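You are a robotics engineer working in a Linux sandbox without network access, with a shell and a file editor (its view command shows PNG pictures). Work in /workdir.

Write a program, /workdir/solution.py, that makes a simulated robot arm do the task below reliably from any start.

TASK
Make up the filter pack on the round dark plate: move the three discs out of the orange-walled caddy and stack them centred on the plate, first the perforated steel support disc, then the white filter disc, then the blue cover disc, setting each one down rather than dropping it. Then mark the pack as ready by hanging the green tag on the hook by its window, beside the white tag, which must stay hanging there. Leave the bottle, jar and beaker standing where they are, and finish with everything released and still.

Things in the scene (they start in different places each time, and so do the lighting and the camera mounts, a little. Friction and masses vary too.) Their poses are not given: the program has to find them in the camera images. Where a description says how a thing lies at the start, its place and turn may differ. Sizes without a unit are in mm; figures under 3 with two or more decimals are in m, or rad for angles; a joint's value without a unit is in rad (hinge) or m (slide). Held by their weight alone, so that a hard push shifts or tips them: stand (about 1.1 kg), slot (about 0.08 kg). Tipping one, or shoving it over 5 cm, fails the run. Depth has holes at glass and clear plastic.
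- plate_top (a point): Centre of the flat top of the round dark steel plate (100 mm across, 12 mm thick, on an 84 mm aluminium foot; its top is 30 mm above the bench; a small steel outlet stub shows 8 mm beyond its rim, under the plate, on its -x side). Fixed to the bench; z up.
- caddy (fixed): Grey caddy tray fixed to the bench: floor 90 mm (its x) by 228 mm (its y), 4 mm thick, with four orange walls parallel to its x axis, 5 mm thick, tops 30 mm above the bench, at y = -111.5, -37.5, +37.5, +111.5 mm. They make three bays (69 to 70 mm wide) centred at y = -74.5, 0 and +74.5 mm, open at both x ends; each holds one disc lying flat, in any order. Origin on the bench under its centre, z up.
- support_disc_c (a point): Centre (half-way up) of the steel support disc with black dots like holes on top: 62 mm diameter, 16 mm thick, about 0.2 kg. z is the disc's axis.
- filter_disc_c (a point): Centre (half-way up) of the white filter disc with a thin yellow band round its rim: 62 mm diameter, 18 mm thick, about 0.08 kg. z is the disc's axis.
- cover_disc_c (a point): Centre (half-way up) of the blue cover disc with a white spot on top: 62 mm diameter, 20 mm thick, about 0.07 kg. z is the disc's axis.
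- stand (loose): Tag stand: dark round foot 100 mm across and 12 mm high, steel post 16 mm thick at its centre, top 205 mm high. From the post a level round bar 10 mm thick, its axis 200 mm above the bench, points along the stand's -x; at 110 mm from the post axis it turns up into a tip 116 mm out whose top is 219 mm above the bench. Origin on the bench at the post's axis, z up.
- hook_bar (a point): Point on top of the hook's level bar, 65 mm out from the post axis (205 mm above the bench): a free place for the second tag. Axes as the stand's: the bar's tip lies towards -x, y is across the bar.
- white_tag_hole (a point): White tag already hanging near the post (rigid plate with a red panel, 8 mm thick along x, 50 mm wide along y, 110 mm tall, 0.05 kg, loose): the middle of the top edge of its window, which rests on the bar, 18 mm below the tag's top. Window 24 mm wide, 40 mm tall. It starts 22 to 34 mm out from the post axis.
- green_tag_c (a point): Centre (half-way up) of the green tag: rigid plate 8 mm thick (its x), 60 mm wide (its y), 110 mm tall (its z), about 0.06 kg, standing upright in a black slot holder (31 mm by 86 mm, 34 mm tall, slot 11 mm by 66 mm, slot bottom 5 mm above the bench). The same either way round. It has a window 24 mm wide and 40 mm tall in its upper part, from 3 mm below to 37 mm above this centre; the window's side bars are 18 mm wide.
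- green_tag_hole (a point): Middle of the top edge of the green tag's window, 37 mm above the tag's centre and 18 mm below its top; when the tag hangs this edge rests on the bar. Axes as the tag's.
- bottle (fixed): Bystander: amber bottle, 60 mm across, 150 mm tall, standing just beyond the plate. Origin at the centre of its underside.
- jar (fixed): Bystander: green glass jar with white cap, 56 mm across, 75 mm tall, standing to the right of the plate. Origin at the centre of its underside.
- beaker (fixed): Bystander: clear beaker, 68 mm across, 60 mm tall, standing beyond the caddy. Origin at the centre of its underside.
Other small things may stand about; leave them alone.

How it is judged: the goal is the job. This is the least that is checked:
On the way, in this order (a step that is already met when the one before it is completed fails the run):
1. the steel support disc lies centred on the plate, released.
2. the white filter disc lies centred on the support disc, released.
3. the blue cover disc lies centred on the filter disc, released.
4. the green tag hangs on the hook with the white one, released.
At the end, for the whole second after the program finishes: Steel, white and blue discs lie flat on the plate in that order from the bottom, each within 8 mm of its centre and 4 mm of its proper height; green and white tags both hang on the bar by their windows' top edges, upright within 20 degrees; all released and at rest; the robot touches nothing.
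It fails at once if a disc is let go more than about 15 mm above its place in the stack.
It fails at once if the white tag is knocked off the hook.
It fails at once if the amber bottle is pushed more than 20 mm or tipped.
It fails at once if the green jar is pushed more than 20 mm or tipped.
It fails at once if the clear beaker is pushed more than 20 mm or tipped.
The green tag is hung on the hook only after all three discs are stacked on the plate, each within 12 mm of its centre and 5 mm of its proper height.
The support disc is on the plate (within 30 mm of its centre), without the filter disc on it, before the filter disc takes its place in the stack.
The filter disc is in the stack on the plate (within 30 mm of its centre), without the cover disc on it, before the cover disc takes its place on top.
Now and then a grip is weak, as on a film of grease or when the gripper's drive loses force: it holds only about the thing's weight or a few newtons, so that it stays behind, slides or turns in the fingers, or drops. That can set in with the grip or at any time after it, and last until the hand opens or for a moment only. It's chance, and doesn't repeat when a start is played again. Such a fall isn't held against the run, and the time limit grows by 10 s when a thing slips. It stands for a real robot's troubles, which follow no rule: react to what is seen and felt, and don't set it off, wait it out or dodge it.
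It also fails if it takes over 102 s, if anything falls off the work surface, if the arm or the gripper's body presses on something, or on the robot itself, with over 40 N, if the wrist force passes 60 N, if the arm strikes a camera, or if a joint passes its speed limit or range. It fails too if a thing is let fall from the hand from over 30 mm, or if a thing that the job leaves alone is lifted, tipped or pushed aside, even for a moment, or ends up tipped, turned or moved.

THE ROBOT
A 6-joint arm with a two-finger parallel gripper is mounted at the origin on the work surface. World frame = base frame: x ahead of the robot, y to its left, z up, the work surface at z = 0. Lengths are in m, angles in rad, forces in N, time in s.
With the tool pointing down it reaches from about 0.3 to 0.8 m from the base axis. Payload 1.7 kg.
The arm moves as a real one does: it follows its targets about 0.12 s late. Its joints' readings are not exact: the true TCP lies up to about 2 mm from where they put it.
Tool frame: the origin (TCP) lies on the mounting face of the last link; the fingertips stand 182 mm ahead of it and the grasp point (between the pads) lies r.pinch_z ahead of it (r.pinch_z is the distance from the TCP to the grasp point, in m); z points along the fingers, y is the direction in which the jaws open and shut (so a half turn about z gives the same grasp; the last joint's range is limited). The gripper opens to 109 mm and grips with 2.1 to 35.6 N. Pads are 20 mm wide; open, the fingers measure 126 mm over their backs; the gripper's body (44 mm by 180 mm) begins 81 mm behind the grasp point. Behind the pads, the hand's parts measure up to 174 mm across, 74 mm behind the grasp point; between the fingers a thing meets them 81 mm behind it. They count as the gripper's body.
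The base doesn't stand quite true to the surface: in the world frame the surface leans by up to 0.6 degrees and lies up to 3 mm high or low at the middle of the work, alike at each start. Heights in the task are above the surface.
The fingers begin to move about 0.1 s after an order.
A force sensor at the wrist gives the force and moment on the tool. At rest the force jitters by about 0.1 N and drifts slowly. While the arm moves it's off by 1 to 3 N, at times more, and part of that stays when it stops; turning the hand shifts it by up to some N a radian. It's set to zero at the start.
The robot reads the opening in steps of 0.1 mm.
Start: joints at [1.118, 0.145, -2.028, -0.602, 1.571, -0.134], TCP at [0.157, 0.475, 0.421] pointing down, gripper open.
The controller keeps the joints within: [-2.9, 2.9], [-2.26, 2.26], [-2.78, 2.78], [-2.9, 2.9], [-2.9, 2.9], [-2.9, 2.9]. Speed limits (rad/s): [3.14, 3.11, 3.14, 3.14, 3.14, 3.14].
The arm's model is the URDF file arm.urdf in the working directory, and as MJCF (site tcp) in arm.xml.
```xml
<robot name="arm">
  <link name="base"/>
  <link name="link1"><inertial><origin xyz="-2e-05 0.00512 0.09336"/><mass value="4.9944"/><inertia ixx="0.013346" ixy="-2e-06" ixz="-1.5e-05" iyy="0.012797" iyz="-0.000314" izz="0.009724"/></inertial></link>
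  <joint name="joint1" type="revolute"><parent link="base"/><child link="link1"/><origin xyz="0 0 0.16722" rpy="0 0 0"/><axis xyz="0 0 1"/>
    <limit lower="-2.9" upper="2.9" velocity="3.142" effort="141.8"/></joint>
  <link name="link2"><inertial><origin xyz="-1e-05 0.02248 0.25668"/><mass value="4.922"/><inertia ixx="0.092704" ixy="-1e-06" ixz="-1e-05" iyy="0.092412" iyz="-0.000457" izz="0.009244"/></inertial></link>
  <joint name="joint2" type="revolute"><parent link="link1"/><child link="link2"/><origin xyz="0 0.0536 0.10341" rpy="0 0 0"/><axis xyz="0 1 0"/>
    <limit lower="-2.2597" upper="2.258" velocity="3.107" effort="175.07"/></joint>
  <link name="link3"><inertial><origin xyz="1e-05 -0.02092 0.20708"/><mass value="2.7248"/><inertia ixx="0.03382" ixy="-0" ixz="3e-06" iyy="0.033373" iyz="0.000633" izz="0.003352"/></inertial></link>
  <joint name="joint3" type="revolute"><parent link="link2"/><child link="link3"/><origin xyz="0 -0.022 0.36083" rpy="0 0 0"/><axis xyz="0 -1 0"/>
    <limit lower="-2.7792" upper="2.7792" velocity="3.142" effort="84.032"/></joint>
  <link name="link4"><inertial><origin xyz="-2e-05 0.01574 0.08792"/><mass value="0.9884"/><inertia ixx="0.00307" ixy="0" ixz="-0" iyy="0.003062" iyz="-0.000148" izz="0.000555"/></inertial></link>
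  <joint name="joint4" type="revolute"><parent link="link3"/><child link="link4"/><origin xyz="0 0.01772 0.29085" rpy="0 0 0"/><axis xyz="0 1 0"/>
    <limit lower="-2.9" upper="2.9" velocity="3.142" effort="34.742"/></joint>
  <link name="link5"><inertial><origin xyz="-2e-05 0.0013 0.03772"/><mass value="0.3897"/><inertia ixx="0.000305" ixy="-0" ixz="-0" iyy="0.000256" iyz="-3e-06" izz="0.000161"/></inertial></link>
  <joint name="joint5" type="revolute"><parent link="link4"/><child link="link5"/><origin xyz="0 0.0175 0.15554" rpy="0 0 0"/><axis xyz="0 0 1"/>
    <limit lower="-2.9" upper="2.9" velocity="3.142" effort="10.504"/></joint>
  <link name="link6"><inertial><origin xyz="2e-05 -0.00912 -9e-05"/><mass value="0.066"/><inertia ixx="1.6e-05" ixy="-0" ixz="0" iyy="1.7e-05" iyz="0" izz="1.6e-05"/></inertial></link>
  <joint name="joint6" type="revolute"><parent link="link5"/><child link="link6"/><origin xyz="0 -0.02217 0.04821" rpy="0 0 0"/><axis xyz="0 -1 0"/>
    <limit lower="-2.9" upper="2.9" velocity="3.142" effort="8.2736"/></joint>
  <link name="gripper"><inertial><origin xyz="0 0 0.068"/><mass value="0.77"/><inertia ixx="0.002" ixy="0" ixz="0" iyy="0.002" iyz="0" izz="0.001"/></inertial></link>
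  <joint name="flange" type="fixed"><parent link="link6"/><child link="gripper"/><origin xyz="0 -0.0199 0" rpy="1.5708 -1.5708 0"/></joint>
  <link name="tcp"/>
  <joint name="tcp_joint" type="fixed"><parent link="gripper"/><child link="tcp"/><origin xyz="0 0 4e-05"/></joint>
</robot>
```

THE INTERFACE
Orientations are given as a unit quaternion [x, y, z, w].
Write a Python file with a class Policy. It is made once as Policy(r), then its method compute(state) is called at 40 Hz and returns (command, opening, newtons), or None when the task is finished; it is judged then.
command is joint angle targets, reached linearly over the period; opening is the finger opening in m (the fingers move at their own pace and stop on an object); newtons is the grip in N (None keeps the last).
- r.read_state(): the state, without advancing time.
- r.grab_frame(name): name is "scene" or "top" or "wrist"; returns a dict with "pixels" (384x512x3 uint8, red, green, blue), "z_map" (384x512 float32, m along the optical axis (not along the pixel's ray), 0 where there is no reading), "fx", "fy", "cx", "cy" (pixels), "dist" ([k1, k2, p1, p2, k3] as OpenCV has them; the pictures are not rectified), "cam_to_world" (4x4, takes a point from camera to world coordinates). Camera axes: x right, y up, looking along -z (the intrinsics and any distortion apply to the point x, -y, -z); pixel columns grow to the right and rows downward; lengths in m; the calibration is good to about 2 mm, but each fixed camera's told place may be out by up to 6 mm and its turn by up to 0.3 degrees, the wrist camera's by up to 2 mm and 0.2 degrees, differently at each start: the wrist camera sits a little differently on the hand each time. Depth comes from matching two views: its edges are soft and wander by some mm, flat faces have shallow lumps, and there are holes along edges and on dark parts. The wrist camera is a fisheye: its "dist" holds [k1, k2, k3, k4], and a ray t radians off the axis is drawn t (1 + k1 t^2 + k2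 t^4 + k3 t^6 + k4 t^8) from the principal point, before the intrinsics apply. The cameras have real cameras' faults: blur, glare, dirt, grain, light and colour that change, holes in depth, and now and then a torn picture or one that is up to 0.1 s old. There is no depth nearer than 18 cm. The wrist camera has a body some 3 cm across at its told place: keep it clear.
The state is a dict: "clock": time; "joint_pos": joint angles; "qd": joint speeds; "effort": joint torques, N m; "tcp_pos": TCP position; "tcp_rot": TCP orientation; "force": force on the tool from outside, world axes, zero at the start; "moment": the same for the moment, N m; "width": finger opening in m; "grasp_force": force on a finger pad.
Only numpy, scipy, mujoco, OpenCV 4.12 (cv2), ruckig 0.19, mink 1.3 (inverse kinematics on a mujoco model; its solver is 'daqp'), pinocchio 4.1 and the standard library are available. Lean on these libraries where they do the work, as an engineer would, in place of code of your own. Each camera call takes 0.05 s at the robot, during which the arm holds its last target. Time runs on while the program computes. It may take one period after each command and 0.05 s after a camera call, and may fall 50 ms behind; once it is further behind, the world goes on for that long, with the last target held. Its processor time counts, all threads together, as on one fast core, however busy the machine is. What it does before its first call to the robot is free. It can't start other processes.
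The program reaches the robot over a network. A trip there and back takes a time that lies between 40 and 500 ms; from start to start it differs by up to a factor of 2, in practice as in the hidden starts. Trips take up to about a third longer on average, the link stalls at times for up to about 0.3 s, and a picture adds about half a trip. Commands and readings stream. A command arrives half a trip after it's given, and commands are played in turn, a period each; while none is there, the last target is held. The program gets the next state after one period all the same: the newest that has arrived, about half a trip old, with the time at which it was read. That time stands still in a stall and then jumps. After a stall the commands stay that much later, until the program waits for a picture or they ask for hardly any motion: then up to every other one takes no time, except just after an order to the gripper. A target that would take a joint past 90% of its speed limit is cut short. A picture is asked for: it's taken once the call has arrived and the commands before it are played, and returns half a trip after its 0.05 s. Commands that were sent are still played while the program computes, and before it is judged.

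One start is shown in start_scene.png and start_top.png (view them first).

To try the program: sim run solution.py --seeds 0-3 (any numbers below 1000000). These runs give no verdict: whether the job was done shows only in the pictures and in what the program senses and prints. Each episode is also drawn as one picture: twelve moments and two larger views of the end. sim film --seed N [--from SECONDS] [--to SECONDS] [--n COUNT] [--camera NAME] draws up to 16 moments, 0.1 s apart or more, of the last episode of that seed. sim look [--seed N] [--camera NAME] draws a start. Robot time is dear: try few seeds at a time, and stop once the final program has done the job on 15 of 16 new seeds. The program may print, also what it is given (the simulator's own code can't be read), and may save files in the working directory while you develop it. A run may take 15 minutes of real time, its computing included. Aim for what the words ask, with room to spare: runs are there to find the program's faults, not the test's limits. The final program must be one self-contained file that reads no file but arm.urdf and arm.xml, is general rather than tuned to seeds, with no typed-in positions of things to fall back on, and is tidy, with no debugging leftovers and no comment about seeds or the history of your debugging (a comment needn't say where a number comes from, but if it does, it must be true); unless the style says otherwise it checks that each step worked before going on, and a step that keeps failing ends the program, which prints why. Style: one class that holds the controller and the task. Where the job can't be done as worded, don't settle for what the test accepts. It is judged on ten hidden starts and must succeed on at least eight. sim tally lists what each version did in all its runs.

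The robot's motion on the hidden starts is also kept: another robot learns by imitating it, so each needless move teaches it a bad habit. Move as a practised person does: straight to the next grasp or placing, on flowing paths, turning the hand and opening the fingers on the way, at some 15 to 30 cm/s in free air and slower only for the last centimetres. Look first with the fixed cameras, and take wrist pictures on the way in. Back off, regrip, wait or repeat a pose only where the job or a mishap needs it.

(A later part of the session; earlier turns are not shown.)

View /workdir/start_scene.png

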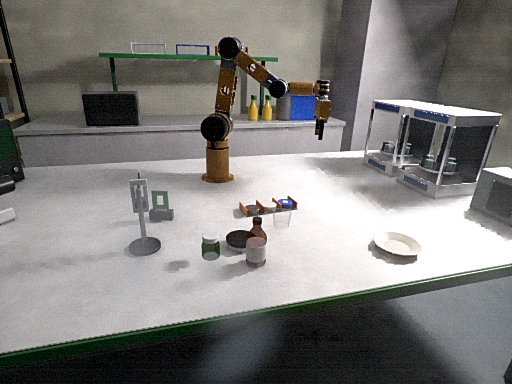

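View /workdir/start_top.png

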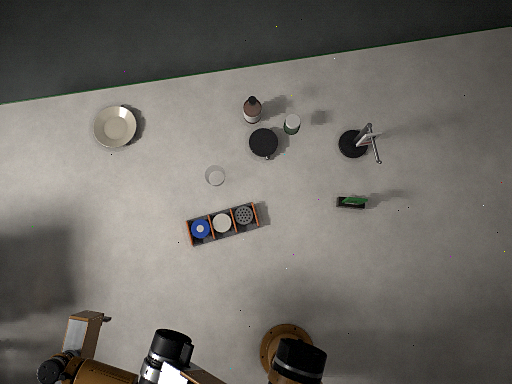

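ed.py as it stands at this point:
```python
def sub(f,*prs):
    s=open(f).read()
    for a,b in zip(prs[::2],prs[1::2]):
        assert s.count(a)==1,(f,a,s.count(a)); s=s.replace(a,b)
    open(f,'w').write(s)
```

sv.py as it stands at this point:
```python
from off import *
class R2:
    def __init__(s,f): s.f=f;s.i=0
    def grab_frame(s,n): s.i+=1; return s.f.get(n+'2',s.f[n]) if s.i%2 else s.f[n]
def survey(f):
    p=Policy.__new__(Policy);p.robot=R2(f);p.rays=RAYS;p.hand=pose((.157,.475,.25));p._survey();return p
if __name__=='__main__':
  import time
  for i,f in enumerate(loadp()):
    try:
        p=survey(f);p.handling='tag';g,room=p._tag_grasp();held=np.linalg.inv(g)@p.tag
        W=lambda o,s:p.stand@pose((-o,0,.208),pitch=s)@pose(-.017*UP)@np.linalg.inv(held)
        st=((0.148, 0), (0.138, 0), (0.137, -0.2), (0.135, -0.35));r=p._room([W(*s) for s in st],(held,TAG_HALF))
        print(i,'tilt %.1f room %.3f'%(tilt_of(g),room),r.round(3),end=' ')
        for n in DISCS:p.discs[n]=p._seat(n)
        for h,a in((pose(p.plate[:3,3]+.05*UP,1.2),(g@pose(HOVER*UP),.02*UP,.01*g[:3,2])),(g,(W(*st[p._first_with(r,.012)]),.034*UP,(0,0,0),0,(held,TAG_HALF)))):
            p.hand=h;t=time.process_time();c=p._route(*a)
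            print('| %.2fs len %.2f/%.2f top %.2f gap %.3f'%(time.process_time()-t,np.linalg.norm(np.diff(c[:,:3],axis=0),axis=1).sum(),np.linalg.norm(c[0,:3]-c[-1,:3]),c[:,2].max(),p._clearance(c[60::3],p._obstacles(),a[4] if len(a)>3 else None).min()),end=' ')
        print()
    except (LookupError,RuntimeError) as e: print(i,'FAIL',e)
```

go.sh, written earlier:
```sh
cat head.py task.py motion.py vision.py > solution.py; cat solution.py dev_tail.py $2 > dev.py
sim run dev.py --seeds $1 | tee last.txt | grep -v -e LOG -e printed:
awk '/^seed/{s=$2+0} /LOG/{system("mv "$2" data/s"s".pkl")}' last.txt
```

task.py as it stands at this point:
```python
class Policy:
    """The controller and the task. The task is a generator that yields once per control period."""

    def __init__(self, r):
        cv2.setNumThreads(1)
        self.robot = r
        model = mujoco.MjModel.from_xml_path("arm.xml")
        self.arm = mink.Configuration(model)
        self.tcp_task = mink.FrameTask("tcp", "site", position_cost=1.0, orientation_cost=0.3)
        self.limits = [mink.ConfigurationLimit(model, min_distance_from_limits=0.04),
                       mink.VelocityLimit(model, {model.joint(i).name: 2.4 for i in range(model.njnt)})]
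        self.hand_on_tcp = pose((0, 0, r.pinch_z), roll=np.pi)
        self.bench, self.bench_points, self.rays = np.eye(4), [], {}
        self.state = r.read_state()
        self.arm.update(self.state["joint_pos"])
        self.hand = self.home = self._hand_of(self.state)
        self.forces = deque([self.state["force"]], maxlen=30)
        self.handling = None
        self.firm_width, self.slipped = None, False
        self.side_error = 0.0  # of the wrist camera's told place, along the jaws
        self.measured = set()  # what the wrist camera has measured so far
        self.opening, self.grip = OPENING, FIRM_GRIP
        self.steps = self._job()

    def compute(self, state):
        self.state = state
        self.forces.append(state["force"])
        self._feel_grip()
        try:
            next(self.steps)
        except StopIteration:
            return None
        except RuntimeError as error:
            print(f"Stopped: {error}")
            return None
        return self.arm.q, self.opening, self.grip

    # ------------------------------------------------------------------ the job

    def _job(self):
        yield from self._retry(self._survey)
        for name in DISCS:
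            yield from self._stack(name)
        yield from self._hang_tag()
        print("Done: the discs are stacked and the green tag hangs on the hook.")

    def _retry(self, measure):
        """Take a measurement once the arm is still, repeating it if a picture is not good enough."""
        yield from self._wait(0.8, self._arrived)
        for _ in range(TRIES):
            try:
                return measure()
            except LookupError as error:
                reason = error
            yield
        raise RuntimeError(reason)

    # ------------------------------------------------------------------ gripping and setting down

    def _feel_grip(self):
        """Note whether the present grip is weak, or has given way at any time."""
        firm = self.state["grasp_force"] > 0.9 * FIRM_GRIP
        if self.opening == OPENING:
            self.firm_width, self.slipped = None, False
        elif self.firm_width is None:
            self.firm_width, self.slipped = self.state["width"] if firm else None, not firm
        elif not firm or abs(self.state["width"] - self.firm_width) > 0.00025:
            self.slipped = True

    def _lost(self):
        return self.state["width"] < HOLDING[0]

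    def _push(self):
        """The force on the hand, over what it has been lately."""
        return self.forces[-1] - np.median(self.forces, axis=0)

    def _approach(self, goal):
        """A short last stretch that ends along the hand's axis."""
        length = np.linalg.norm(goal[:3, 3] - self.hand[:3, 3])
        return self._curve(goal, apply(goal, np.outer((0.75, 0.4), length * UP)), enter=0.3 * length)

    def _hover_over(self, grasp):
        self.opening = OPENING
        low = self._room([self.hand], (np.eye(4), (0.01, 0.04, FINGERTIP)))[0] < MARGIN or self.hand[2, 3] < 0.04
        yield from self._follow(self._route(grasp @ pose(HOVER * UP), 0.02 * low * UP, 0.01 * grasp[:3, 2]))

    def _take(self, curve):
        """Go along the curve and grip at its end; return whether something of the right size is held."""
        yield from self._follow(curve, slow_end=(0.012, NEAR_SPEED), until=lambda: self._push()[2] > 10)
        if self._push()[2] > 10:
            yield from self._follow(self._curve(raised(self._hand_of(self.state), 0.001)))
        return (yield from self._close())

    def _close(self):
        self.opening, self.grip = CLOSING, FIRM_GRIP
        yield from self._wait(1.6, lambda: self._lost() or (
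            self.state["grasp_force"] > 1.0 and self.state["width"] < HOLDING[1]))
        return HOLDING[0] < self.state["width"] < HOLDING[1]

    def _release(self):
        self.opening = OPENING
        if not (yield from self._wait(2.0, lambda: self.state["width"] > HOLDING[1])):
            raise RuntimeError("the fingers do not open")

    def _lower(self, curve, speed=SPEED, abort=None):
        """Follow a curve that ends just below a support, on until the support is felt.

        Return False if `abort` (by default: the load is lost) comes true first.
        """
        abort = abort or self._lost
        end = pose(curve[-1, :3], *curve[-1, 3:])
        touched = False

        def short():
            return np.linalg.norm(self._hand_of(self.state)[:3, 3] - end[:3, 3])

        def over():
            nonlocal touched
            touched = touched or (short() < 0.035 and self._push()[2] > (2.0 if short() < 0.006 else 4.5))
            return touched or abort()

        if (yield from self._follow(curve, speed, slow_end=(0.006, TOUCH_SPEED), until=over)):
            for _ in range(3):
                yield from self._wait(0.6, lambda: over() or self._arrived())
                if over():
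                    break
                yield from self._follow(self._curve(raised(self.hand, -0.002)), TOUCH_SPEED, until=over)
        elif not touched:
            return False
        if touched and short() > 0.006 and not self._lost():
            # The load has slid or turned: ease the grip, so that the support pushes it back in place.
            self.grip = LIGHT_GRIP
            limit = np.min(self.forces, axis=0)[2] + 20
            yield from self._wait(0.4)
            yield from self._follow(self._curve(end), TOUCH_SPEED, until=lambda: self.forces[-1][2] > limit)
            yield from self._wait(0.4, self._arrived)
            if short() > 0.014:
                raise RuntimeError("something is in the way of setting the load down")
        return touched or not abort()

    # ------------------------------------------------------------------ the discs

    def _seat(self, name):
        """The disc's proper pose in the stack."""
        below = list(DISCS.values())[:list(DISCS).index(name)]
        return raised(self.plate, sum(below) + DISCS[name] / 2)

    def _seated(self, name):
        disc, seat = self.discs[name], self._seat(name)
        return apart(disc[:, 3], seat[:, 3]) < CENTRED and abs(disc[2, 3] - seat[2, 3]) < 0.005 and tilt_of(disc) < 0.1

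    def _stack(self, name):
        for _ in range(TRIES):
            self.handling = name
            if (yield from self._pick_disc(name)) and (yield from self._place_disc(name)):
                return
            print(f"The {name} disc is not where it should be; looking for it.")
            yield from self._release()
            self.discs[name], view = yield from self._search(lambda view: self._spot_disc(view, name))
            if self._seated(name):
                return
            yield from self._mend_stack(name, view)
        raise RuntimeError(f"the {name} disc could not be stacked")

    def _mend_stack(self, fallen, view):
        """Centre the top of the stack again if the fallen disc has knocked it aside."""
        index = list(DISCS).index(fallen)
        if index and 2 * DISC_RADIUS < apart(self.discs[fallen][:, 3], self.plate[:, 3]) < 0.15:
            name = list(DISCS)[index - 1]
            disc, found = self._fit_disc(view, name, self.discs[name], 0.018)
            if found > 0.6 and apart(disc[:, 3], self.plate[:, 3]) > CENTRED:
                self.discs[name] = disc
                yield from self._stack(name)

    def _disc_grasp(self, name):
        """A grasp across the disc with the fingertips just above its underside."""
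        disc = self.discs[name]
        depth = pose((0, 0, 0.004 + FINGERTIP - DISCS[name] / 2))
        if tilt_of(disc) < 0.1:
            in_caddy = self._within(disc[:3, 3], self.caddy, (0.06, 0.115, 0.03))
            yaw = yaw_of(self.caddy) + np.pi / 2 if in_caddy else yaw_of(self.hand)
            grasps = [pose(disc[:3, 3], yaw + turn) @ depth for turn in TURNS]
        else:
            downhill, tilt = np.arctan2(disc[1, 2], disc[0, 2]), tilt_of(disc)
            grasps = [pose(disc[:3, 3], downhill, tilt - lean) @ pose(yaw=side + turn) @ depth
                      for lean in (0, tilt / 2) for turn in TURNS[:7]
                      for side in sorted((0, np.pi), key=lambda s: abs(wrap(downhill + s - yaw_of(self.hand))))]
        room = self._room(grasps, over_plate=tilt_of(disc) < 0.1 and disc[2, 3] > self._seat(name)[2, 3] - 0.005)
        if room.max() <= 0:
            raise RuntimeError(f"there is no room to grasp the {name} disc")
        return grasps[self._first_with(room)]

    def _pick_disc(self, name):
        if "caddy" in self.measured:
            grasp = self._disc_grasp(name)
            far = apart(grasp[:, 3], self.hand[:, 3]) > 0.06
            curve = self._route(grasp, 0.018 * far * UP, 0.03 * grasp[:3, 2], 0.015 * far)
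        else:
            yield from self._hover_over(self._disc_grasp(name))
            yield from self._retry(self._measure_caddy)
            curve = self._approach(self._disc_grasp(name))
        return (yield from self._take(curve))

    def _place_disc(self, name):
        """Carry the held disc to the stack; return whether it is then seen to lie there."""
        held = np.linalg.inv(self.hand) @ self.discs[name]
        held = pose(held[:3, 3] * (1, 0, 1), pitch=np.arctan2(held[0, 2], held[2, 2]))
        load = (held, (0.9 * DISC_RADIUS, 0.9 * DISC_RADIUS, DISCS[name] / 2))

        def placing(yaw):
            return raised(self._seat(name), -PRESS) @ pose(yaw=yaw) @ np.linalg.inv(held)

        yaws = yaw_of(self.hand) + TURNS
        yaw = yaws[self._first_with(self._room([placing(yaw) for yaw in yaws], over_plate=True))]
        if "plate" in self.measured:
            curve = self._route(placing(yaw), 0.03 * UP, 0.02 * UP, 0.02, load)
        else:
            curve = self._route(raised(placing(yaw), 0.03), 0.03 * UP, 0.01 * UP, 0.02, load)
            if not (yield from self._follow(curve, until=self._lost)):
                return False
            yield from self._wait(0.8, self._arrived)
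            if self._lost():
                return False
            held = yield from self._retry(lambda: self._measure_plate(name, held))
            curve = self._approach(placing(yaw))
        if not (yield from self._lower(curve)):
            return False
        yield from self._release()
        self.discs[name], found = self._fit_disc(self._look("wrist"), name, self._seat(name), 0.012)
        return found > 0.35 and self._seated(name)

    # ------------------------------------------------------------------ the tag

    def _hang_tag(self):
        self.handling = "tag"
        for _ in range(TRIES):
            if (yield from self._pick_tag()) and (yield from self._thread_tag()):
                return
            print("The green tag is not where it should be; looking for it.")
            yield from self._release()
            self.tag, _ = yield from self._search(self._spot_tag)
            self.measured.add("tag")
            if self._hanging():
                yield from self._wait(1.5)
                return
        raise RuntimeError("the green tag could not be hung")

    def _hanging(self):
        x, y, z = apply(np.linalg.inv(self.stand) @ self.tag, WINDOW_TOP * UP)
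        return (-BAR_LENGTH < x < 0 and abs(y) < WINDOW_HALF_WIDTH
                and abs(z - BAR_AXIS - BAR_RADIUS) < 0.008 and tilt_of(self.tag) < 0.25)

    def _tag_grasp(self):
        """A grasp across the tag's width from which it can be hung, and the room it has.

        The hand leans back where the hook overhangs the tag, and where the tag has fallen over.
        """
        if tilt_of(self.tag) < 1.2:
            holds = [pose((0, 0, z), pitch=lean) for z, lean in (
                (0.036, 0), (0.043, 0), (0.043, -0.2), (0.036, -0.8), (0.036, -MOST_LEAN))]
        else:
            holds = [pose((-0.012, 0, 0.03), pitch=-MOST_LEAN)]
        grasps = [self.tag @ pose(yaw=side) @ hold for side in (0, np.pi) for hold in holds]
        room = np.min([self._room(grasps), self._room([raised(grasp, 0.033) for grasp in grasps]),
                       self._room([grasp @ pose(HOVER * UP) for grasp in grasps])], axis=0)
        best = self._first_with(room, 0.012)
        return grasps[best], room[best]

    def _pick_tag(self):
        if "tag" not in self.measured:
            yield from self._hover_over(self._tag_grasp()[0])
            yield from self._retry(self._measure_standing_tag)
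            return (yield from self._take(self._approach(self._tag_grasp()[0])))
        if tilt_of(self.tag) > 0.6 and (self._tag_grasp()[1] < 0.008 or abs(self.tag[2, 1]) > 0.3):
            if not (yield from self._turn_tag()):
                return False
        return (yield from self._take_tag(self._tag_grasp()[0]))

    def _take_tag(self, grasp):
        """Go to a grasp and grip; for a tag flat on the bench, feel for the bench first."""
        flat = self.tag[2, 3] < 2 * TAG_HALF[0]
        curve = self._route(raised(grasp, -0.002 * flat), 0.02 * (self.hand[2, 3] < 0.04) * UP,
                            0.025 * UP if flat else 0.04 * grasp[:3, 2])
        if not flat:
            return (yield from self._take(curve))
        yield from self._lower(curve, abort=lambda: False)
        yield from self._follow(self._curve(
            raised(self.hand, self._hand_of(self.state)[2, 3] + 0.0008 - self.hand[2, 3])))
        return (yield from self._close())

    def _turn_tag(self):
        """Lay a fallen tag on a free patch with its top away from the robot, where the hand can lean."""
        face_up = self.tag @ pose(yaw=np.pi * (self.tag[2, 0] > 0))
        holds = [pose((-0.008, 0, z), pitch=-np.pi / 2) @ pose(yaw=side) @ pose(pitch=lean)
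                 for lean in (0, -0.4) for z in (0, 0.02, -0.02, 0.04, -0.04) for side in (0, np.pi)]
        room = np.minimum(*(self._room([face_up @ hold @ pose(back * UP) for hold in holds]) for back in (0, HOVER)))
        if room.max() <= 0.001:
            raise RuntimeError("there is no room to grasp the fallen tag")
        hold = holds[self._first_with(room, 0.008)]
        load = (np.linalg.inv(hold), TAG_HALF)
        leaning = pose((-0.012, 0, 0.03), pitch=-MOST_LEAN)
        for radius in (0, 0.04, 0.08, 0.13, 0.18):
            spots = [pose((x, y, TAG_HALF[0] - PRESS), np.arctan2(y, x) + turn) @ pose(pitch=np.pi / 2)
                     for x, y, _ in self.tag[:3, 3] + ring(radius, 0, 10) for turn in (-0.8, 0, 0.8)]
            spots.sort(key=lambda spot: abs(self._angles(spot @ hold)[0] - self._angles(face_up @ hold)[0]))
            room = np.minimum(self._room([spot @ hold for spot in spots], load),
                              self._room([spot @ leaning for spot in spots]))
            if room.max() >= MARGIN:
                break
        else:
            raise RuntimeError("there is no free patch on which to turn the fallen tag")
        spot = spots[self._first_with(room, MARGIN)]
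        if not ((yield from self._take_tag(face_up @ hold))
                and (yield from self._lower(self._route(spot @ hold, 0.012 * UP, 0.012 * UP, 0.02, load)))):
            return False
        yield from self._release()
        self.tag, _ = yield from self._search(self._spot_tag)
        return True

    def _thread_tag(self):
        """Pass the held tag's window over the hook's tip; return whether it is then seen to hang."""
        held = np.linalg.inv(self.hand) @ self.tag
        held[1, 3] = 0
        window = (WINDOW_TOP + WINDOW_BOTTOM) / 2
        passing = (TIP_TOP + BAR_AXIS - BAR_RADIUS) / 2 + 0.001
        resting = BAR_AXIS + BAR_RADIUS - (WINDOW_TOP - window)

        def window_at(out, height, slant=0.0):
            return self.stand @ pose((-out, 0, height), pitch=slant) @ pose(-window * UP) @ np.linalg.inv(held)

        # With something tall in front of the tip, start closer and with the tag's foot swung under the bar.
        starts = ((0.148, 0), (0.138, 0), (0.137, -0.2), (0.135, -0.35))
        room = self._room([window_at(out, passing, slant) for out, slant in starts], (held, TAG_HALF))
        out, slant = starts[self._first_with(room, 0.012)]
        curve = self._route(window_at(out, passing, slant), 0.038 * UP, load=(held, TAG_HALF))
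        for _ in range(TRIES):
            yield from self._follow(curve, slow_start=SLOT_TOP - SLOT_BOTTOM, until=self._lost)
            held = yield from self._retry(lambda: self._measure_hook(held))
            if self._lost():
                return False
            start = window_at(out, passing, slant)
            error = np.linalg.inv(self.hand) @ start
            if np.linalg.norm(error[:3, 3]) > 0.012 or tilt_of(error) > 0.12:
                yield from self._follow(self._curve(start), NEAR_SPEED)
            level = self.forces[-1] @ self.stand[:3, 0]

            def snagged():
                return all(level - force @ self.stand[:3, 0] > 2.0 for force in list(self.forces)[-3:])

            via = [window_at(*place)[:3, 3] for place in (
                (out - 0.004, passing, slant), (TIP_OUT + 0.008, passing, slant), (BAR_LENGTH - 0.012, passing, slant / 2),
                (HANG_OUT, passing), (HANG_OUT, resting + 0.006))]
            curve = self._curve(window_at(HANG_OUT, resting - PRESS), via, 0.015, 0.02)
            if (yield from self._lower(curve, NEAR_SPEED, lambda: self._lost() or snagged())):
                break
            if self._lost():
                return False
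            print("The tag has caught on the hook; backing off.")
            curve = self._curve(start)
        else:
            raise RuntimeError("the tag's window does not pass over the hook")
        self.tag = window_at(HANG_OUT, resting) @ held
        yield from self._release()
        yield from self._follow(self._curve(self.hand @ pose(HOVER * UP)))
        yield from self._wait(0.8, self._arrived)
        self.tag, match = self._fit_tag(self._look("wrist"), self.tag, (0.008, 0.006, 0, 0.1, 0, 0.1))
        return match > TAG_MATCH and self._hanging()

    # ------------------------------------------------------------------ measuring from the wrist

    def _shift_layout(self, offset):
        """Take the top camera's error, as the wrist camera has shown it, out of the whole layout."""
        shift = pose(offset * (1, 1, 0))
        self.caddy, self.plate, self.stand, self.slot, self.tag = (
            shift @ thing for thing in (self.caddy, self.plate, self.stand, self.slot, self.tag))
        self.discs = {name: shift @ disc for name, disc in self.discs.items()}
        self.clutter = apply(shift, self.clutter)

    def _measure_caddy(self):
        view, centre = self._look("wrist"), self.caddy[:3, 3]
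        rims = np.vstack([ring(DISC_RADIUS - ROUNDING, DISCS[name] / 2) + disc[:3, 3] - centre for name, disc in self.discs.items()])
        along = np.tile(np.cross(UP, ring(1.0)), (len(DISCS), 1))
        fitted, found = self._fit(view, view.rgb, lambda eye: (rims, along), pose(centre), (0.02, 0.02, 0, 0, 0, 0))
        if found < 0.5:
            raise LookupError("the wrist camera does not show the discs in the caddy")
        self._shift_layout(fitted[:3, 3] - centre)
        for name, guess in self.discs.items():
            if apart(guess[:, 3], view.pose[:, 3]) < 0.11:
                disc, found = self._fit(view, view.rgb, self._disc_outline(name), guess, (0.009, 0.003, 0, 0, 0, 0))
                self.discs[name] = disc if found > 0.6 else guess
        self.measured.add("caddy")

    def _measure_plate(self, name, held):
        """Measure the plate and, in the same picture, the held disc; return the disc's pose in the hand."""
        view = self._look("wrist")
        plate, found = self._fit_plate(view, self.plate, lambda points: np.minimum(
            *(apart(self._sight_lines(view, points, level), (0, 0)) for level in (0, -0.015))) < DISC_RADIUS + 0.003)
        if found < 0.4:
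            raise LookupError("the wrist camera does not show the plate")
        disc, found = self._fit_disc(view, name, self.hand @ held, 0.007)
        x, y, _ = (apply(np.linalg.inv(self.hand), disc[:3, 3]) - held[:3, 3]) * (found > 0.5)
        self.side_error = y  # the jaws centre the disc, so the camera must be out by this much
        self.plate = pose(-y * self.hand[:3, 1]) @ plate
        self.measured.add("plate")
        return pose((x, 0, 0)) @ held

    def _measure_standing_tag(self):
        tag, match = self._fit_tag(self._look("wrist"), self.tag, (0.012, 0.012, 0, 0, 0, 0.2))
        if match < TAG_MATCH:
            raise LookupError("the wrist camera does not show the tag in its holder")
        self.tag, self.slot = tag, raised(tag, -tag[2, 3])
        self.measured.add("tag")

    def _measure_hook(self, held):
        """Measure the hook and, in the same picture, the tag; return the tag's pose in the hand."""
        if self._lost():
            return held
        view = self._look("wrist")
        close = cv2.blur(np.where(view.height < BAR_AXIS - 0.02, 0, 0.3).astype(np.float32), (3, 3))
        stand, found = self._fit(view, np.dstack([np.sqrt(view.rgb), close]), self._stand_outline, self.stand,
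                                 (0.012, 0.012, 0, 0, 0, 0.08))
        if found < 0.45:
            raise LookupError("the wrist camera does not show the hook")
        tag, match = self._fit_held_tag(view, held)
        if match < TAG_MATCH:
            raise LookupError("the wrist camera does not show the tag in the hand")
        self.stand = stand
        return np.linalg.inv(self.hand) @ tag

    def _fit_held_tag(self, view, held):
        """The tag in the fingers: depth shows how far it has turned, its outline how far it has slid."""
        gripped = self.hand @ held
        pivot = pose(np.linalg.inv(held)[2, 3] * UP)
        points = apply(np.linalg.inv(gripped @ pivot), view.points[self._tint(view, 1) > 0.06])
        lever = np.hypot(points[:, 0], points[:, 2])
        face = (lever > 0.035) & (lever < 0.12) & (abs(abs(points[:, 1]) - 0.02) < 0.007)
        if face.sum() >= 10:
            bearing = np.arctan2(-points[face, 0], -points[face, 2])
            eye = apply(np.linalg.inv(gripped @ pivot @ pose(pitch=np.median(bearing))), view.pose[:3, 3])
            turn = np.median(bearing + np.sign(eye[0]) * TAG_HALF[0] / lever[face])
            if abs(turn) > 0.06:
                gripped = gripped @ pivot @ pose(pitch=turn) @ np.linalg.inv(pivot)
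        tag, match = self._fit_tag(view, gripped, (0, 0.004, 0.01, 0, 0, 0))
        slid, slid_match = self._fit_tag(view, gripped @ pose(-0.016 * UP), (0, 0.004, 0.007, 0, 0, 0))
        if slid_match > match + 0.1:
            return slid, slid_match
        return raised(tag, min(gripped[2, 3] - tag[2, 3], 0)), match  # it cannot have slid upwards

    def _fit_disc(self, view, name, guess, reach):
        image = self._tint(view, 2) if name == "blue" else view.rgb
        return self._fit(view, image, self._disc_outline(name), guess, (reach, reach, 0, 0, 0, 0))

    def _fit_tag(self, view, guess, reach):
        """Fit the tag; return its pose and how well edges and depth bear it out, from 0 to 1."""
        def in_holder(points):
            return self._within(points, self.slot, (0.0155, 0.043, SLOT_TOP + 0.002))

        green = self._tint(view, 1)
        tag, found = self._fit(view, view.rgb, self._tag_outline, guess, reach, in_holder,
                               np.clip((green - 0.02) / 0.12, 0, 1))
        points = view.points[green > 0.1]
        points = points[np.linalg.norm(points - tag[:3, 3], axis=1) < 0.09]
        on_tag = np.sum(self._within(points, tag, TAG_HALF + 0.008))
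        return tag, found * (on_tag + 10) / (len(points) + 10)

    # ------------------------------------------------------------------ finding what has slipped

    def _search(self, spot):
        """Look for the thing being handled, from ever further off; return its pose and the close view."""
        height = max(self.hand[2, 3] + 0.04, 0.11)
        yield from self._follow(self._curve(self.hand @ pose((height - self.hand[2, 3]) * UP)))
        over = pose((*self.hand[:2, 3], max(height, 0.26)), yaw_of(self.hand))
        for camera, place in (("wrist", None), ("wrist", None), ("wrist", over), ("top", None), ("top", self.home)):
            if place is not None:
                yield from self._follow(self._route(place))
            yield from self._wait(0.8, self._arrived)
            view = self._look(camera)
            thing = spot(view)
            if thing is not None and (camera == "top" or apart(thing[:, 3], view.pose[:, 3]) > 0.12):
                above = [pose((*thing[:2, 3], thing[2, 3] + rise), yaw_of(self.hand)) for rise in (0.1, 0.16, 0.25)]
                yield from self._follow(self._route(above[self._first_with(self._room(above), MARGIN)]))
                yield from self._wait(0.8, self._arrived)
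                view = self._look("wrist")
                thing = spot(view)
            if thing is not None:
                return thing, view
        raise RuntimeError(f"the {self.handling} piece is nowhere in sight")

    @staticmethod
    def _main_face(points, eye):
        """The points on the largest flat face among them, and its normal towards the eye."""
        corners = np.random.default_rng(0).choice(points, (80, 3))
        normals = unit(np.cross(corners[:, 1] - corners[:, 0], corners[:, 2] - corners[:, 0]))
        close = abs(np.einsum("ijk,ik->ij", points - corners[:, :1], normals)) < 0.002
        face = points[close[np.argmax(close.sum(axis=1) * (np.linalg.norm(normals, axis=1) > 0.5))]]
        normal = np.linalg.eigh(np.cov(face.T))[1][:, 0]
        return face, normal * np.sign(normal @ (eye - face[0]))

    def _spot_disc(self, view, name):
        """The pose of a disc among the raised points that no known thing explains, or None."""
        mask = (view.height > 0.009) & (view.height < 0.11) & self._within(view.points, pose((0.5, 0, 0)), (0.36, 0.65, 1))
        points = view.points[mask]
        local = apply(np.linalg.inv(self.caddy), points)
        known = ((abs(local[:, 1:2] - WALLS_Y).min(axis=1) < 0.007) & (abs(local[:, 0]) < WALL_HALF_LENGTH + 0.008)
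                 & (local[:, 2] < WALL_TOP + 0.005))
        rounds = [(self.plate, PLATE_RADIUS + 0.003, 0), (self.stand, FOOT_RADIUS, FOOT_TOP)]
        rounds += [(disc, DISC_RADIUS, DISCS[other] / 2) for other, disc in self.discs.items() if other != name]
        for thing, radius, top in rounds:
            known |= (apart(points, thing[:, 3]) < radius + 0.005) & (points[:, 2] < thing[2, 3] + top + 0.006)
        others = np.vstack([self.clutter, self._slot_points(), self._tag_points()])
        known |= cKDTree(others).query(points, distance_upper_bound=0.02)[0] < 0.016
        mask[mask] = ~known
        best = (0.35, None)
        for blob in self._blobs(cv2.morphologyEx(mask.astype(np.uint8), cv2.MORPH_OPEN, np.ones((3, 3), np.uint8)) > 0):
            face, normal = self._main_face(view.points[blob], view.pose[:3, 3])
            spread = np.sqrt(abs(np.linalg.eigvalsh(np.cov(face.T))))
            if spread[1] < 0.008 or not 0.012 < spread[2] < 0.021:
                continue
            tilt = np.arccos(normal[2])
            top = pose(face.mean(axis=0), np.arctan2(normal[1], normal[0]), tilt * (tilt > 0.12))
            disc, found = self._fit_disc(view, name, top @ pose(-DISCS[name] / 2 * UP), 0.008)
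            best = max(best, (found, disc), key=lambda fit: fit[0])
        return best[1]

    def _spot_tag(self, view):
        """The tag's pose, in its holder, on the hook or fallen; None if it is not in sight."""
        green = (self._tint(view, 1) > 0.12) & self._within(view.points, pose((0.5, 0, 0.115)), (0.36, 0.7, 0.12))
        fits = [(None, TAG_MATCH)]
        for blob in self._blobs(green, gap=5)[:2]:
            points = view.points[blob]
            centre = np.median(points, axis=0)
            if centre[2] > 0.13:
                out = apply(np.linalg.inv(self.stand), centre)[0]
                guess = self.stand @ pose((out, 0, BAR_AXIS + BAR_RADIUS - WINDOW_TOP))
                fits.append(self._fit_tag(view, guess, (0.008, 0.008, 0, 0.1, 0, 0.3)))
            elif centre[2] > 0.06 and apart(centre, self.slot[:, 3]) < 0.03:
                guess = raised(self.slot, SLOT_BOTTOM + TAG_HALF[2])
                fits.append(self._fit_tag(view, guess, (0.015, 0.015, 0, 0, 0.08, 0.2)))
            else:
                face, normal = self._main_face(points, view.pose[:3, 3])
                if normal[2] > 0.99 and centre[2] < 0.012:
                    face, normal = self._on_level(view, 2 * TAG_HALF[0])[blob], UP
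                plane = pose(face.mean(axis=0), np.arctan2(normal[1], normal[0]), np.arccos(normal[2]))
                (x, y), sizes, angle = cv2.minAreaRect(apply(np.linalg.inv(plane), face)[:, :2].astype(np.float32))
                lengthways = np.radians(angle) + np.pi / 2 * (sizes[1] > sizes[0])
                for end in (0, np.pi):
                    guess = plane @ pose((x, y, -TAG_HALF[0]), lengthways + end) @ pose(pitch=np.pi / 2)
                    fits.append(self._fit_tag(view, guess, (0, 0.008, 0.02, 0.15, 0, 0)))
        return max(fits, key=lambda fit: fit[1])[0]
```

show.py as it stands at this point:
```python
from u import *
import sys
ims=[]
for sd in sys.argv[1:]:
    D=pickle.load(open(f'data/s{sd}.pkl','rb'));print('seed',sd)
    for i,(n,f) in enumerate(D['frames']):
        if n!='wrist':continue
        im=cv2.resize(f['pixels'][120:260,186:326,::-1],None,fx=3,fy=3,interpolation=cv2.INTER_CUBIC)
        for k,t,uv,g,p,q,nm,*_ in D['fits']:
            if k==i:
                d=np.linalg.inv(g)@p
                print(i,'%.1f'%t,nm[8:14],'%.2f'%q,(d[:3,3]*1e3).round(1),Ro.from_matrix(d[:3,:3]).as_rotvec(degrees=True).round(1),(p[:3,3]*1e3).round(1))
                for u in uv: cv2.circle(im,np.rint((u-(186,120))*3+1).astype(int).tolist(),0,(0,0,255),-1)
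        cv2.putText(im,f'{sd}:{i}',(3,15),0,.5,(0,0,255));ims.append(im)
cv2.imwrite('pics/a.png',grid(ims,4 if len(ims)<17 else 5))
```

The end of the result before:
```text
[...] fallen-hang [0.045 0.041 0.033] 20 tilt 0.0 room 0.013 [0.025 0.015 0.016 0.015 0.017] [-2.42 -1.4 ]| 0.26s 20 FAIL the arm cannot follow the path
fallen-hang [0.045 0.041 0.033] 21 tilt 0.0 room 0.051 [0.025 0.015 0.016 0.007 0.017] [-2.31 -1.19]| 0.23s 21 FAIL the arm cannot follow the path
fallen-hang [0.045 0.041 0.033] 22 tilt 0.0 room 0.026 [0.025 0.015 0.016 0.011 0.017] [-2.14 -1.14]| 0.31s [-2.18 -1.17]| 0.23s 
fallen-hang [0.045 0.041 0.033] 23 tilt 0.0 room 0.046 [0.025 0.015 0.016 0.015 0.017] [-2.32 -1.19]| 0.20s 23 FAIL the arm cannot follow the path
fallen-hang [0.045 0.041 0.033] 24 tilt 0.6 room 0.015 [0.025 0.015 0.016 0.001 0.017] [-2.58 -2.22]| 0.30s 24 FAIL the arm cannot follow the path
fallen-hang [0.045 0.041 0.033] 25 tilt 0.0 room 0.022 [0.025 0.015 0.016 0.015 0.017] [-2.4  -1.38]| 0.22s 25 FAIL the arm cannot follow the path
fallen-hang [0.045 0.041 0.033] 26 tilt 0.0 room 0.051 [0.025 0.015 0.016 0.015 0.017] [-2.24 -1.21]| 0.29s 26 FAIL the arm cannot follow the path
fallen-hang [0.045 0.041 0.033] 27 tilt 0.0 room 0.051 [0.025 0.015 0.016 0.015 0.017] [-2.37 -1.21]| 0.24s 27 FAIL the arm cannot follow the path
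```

```bash
cd /workdir; python - <<'E'
from ed import sub
sub('sv.py',"z._curve(a)","z._curve(a,[(.7,0,.2)])")
sub('task.py',"self.hand = self.home = ","self.hand = ",'("top", self.home)','("top", aside)',"        for camera, place in","        aside = pose(yaw=0.7 if self.hand[1, 3] > -0.05 else 1.0) @ over  # out of the top camera's way\n        for camera, place in")
E
sed -i 's/pose(yaw=0.7 if self.hand\[1, 3\] > -0.05 else 1.0) @ over/pose(yaw=0.8 if self.hand[1, 3] < 0.1 else -0.8) @ over/' task.py
OPENBLAS_NUM_THREADS=1 python sv.py | grep -E "FAIL|tilt 0.[1-9]"
sed "s/^_PLAN=.*/_PLAN={'tag':('to',.02)}/" injA.py > injD.py;sed "s/^_PLAN=.*/_PLAN={'tag':('from',.085)}/" injA.py > injE.py
bash go.sh 8,11 injD.py; bash go.sh 14,15 injE.py; sed -i "s/if n!='wrist':continue/if n!='wrist' or i<int(os.environ.get('K',0)):continue/; s/import sys/import sys,os/" show.py;  K=7 python show.py 8 11 14 15 | cut -c1-100
```

View /workdir/pics/a.png

```text
fallen-hang [0.045 0.041 0.033] 7 tilt 0.4 room 0.018 [0.025 0.015 0.016 0.015 0.017] [-2.47 -1.77]| 0.19s len 0.32/0.27 top 0.16 gap 0.017 [-2.45 -1.9 ]| 0.20s len 0.16/0.13 top 0.23 gap 0.012 
fallen-hang [0.045 0.041 0.033] 24 tilt 0.6 room 0.015 [0.025 0.015 0.016 0.001 0.017] [-2.58 -2.22]| 0.23s len 0.40/0.33 top 0.15 gap 0.020 [-2.56 -2.21]| 0.27s len 0.20/0.14 top 0.23 gap 0.012 
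seed 8: ran (43.31 s, 0.12 s of it while the program computed)
  peaks (forces smoothed over 0.04 s; joint_speed as a share of its limit): {'wrist_N': 30.69, 'joint_speed': 0.51}
    inject tag 25.0917
    The green tag is not where it should be; looking for it.
    Done: the discs are stacked and the green tag hangs on the hook.
seed 11: ran (51.32 s, 0.5 s of it while the program computed)
  peaks (forces smoothed over 0.04 s; joint_speed as a share of its limit): {'wrist_N': 42.17, 'joint_speed': 0.52}
    inject tag 23.9333
    The green tag is not where it should be; looking for it.
    The green tag is not where it should be; looking for it.
    Done: the discs are stacked and the green tag hangs on the hook.
seed 8 drawn, picture: /workdir/pics/film_44_8.png
seed 11 drawn, picture: /workdir/pics/film_44_11.png
2 run
seed 14: ran (45.61 s, 0.47 s of it while the program computed)
  peaks (forces smoothed over 0.04 s; joint_speed as a share of its limit): {'wrist_N': 44.75, 'joint_speed': 0.51}
    inject tag 25.4167
    The green tag is not where it should be; looking for it.
    Done: the discs are stacked and the green tag hangs on the hook.
seed 15: ran (36.94 s, 0.17 s of it while the program computed)
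  peaks (forces smoothed over 0.04 s; joint_speed as a share of its limit): {'wrist_N': 4.48, 'joint_speed': 0.31}
    inject tag 26.8667
    The green tag is not where it should be; looking for it.
    Stopped: there is no room to grasp the fallen tag
seed 14 drawn, picture: /workdir/pics/film_46_14.png
seed 15 drawn, picture: /workdir/pics/film_46_15.png
2 run
seed 8
7 19.6 round_ 0.75 [ 1.7 -0.1  0. ] [0. 0. 0.] [474.6  -2.5  74. ]
8 22.6 tag_ou 1.00 [ 0.6 -2.1  0. ] [0.  0.  3.7] [ 453.  -276.7   60. ]
9 26.1 tag_ou 0.71 [0.  0.4 0.8] [0.7 0.  0. ] [ 423.2 -359.7    4. ]
9 26.1 tag_ou 0.96 [-0.  -0.4 -0.8] [-0.2  0.   0. ] [ 423.2 -359.6    4. ]
10 31.9 tag_ou 0.68 [-0.   2.2 -1.1] [ 0. -0.  0.] [ 342.9 -361.5    4. ]
10 31.9 tag_ou 0.90 [ 0. -2.  1.] [ 0.3  0.  -0. ] [ 343.  -361.3    4. ]
11 38.0 stand_ 0.69 [ 2.7 -2.6  0. ] [ 0.  0. -2.] [ 569.6 -331.7    0. ]
11 38.0 tag_ou 0.50 [-3.8  0.   0. ] [-0. -0. -0.] [ 421.5 -287.4  191. ]
12 41.8 tag_ou 0.66 [ 7.4 -1.1  0. ] [-1.9 -0.   0.6] [ 511.5 -314.4  168. ]
seed 11
7 17.1 round_ 0.72 [ 0.9 -1.7  0. ] [0. 0. 0.] [482.6  68.1  74. ]
8 20.6 tag_ou 0.80 [-3.1  2.4  0. ] [0. 0. 4.] [ 315.8 -393.7   60. ]
9 24.9 tag_ou 0.00 [-0.  0.  0.] [-0. -0.  0.] [ 614.9 -208.2   11.1]
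9 24.9 tag_ou 0.00 [0. 0. 0.] [ 0.  0. -0.] [ 614.9 -208.2   11.1]
9 24.9 tag_ou 0.16 [ 0.   7.1 16.2] [-5.6  0.  -0. ] [ 560.2 -224.1    5.2]
9 24.9 tag_ou 0.12 [  0.   -0.4 -12.9] [ 5.3 -0.   0. ] [ 553.5 -221.2    4. ]
11 24.9 tag_ou 0.00 [-0. -0.  0.] [-0.  0. -0.] [ 600.5 -210.1    9.8]
11 24.9 tag_ou 0.32 [-0.  -6.  -3.3] [1.4 0.  0. ] [ 597.7 -216.3    9.6]
12 26.3 tag_ou 0.46 [  0.  -10.7  19.5] [-3.4 -0.   0. ] [ 596.8 -197.     9.5]
12 26.3 tag_ou 0.59 [  0.   12.3 -19.3] [-0.9 -0.   0. ] [ 597.  -195.4    9.5]
12 26.3 tag_ou 0.00 [0. 0. 0.] [ 0.  0. -0.] [ 551.4 -207.2    3.6]
12 26.3 tag_ou 0.00 [ 0. -0.  0.] [0. 0. 0.] [ 551.4 -207.2    3.6]
13 32.1 tag_ou 0.74 [0.  0.3 1.1] [0.3 0.  0. ] [ 562.8 -171.9    4. ]
13 32.1 tag_ou 0.85 [ 0.  -0.4 -0.6] [0.6 0.  0. ] [ 562.8 -172.3    4. ]
14 38.9 tag_ou 0.68 [0.  0.8 3.4] [0.7 0.  0. ] [ 550.9 -205.4    4. ]
14 38.9 tag_ou 0.87 [ 0. -1. -3.] [0.5 0.  0. ] [ 550.7 -205.7    4. ]
15 40.8 tag_ou 0.66 [0.  0.3 0.2] [1.2 0.  0. ] [ 551.6 -207.7    4. ]
15 40.8 tag_ou 0.96 [ 0.  -0.7  0.2] [ 1.6  0.  -0. ] [ 551.3 -208.3    4. ]
16 46.9 stand_ 0.64 [-1.2 -4.5  0. ] [ 0.   0.  -2.9] [ 700.  -171.7    0. ]
16 46.9 tag_ou 0.97 [-1.8 -1.5  0. ] [-0. -0.  0.] [ 551.5 -177.9  191. ]
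17 49.8 tag_ou 0.80 [0.7 0.7 0. ] [-0.4  0.  -1.2] [ 632.7 -171.8  168. ]
seed 14
7 20.6 round_ 0.69 [ 1.6 -0.1  0. ] [0. 0. 0.] [470.   70.6  74. ]
8 23.2 tag_ou 0.82 [-3.2  4.1  0. ] [ 0.   0.  -1.1] [ 474.8 -214.7   60. ]
9 26.7 tag_ou 0.91 [ 0.  -0.3  0.5] [-1.1  0.  -0. ] [ 528.4 -128.1    4. ]
9 26.7 tag_ou 0.72 [ 0.   0.2 -0.1] [-1.1  0.  -0. ] [ 528.4 -128.5    4. ]
10 35.4 tag_ou 0.69 [ 0.   1.1 -0. ] [-0.4  0.  -0. ] [ 382.  -237.8    4. ]
10 35.4 tag_ou 0.93 [ 0.  -1.4 -0.1] [-0.3  0.   0. ] [ 381.7 -237.8    4. ]
11 41.2 stand_ 0.66 [-1.2 -2.3  0. ] [ 0.   0.  -0.5] [ 714.4 -140.5    0. ]
11 41.2 tag_ou 0.71 [-1.6 -0.  -0. ] [-0.  0. -0.] [ 566.6 -154.3  191. ]
12 44.1 tag_ou 0.84 [ 1.3 -0.3  0. ] [0.3 0.  0.1] [ 648.1 -147.5  168. ]
seed 15
7 21.3 round_ 0.71 [-0.5 -0.3  0. ] [0. 0. 0.] [657.5  -1.2  74. ]
8 24.7 tag_ou 0.91 [1.8 1.7 0. ] [0.  0.  0.3] [ 391.2 -261.    60. ]
9 28.2 tag_ou 0.00 [0. 0. 0.] [-0. -0.  0.] [ 417.1 -353.5   50.2]
9 28.2 tag_ou 0.09 [ 0.  -2.4  6.3] [ 2.1 -0.  -0. ] [ 417.4 -351.1   56.5]
11 28.2 tag_ou 0.00 [0. 0. 0.] [-0.  0.  0.] [ 417.7 -350.1   46.1]
11 28.2 tag_ou 0.00 [ 0. -0. -0.] [ 0.  0. -0.] [ 417.7 -350.1   46.1]
14 35.4 tag_ou 0.70 [ 0.  -3.5 -1.5] [ 0.5  0.  -0. ] [ 419.7 -399.2   31.6]
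14 35.4 tag_ou 0.58 [0.  4.8 3.9] [-0.3  0.   0. ] [ 419.9 -401.5   30.3]
```

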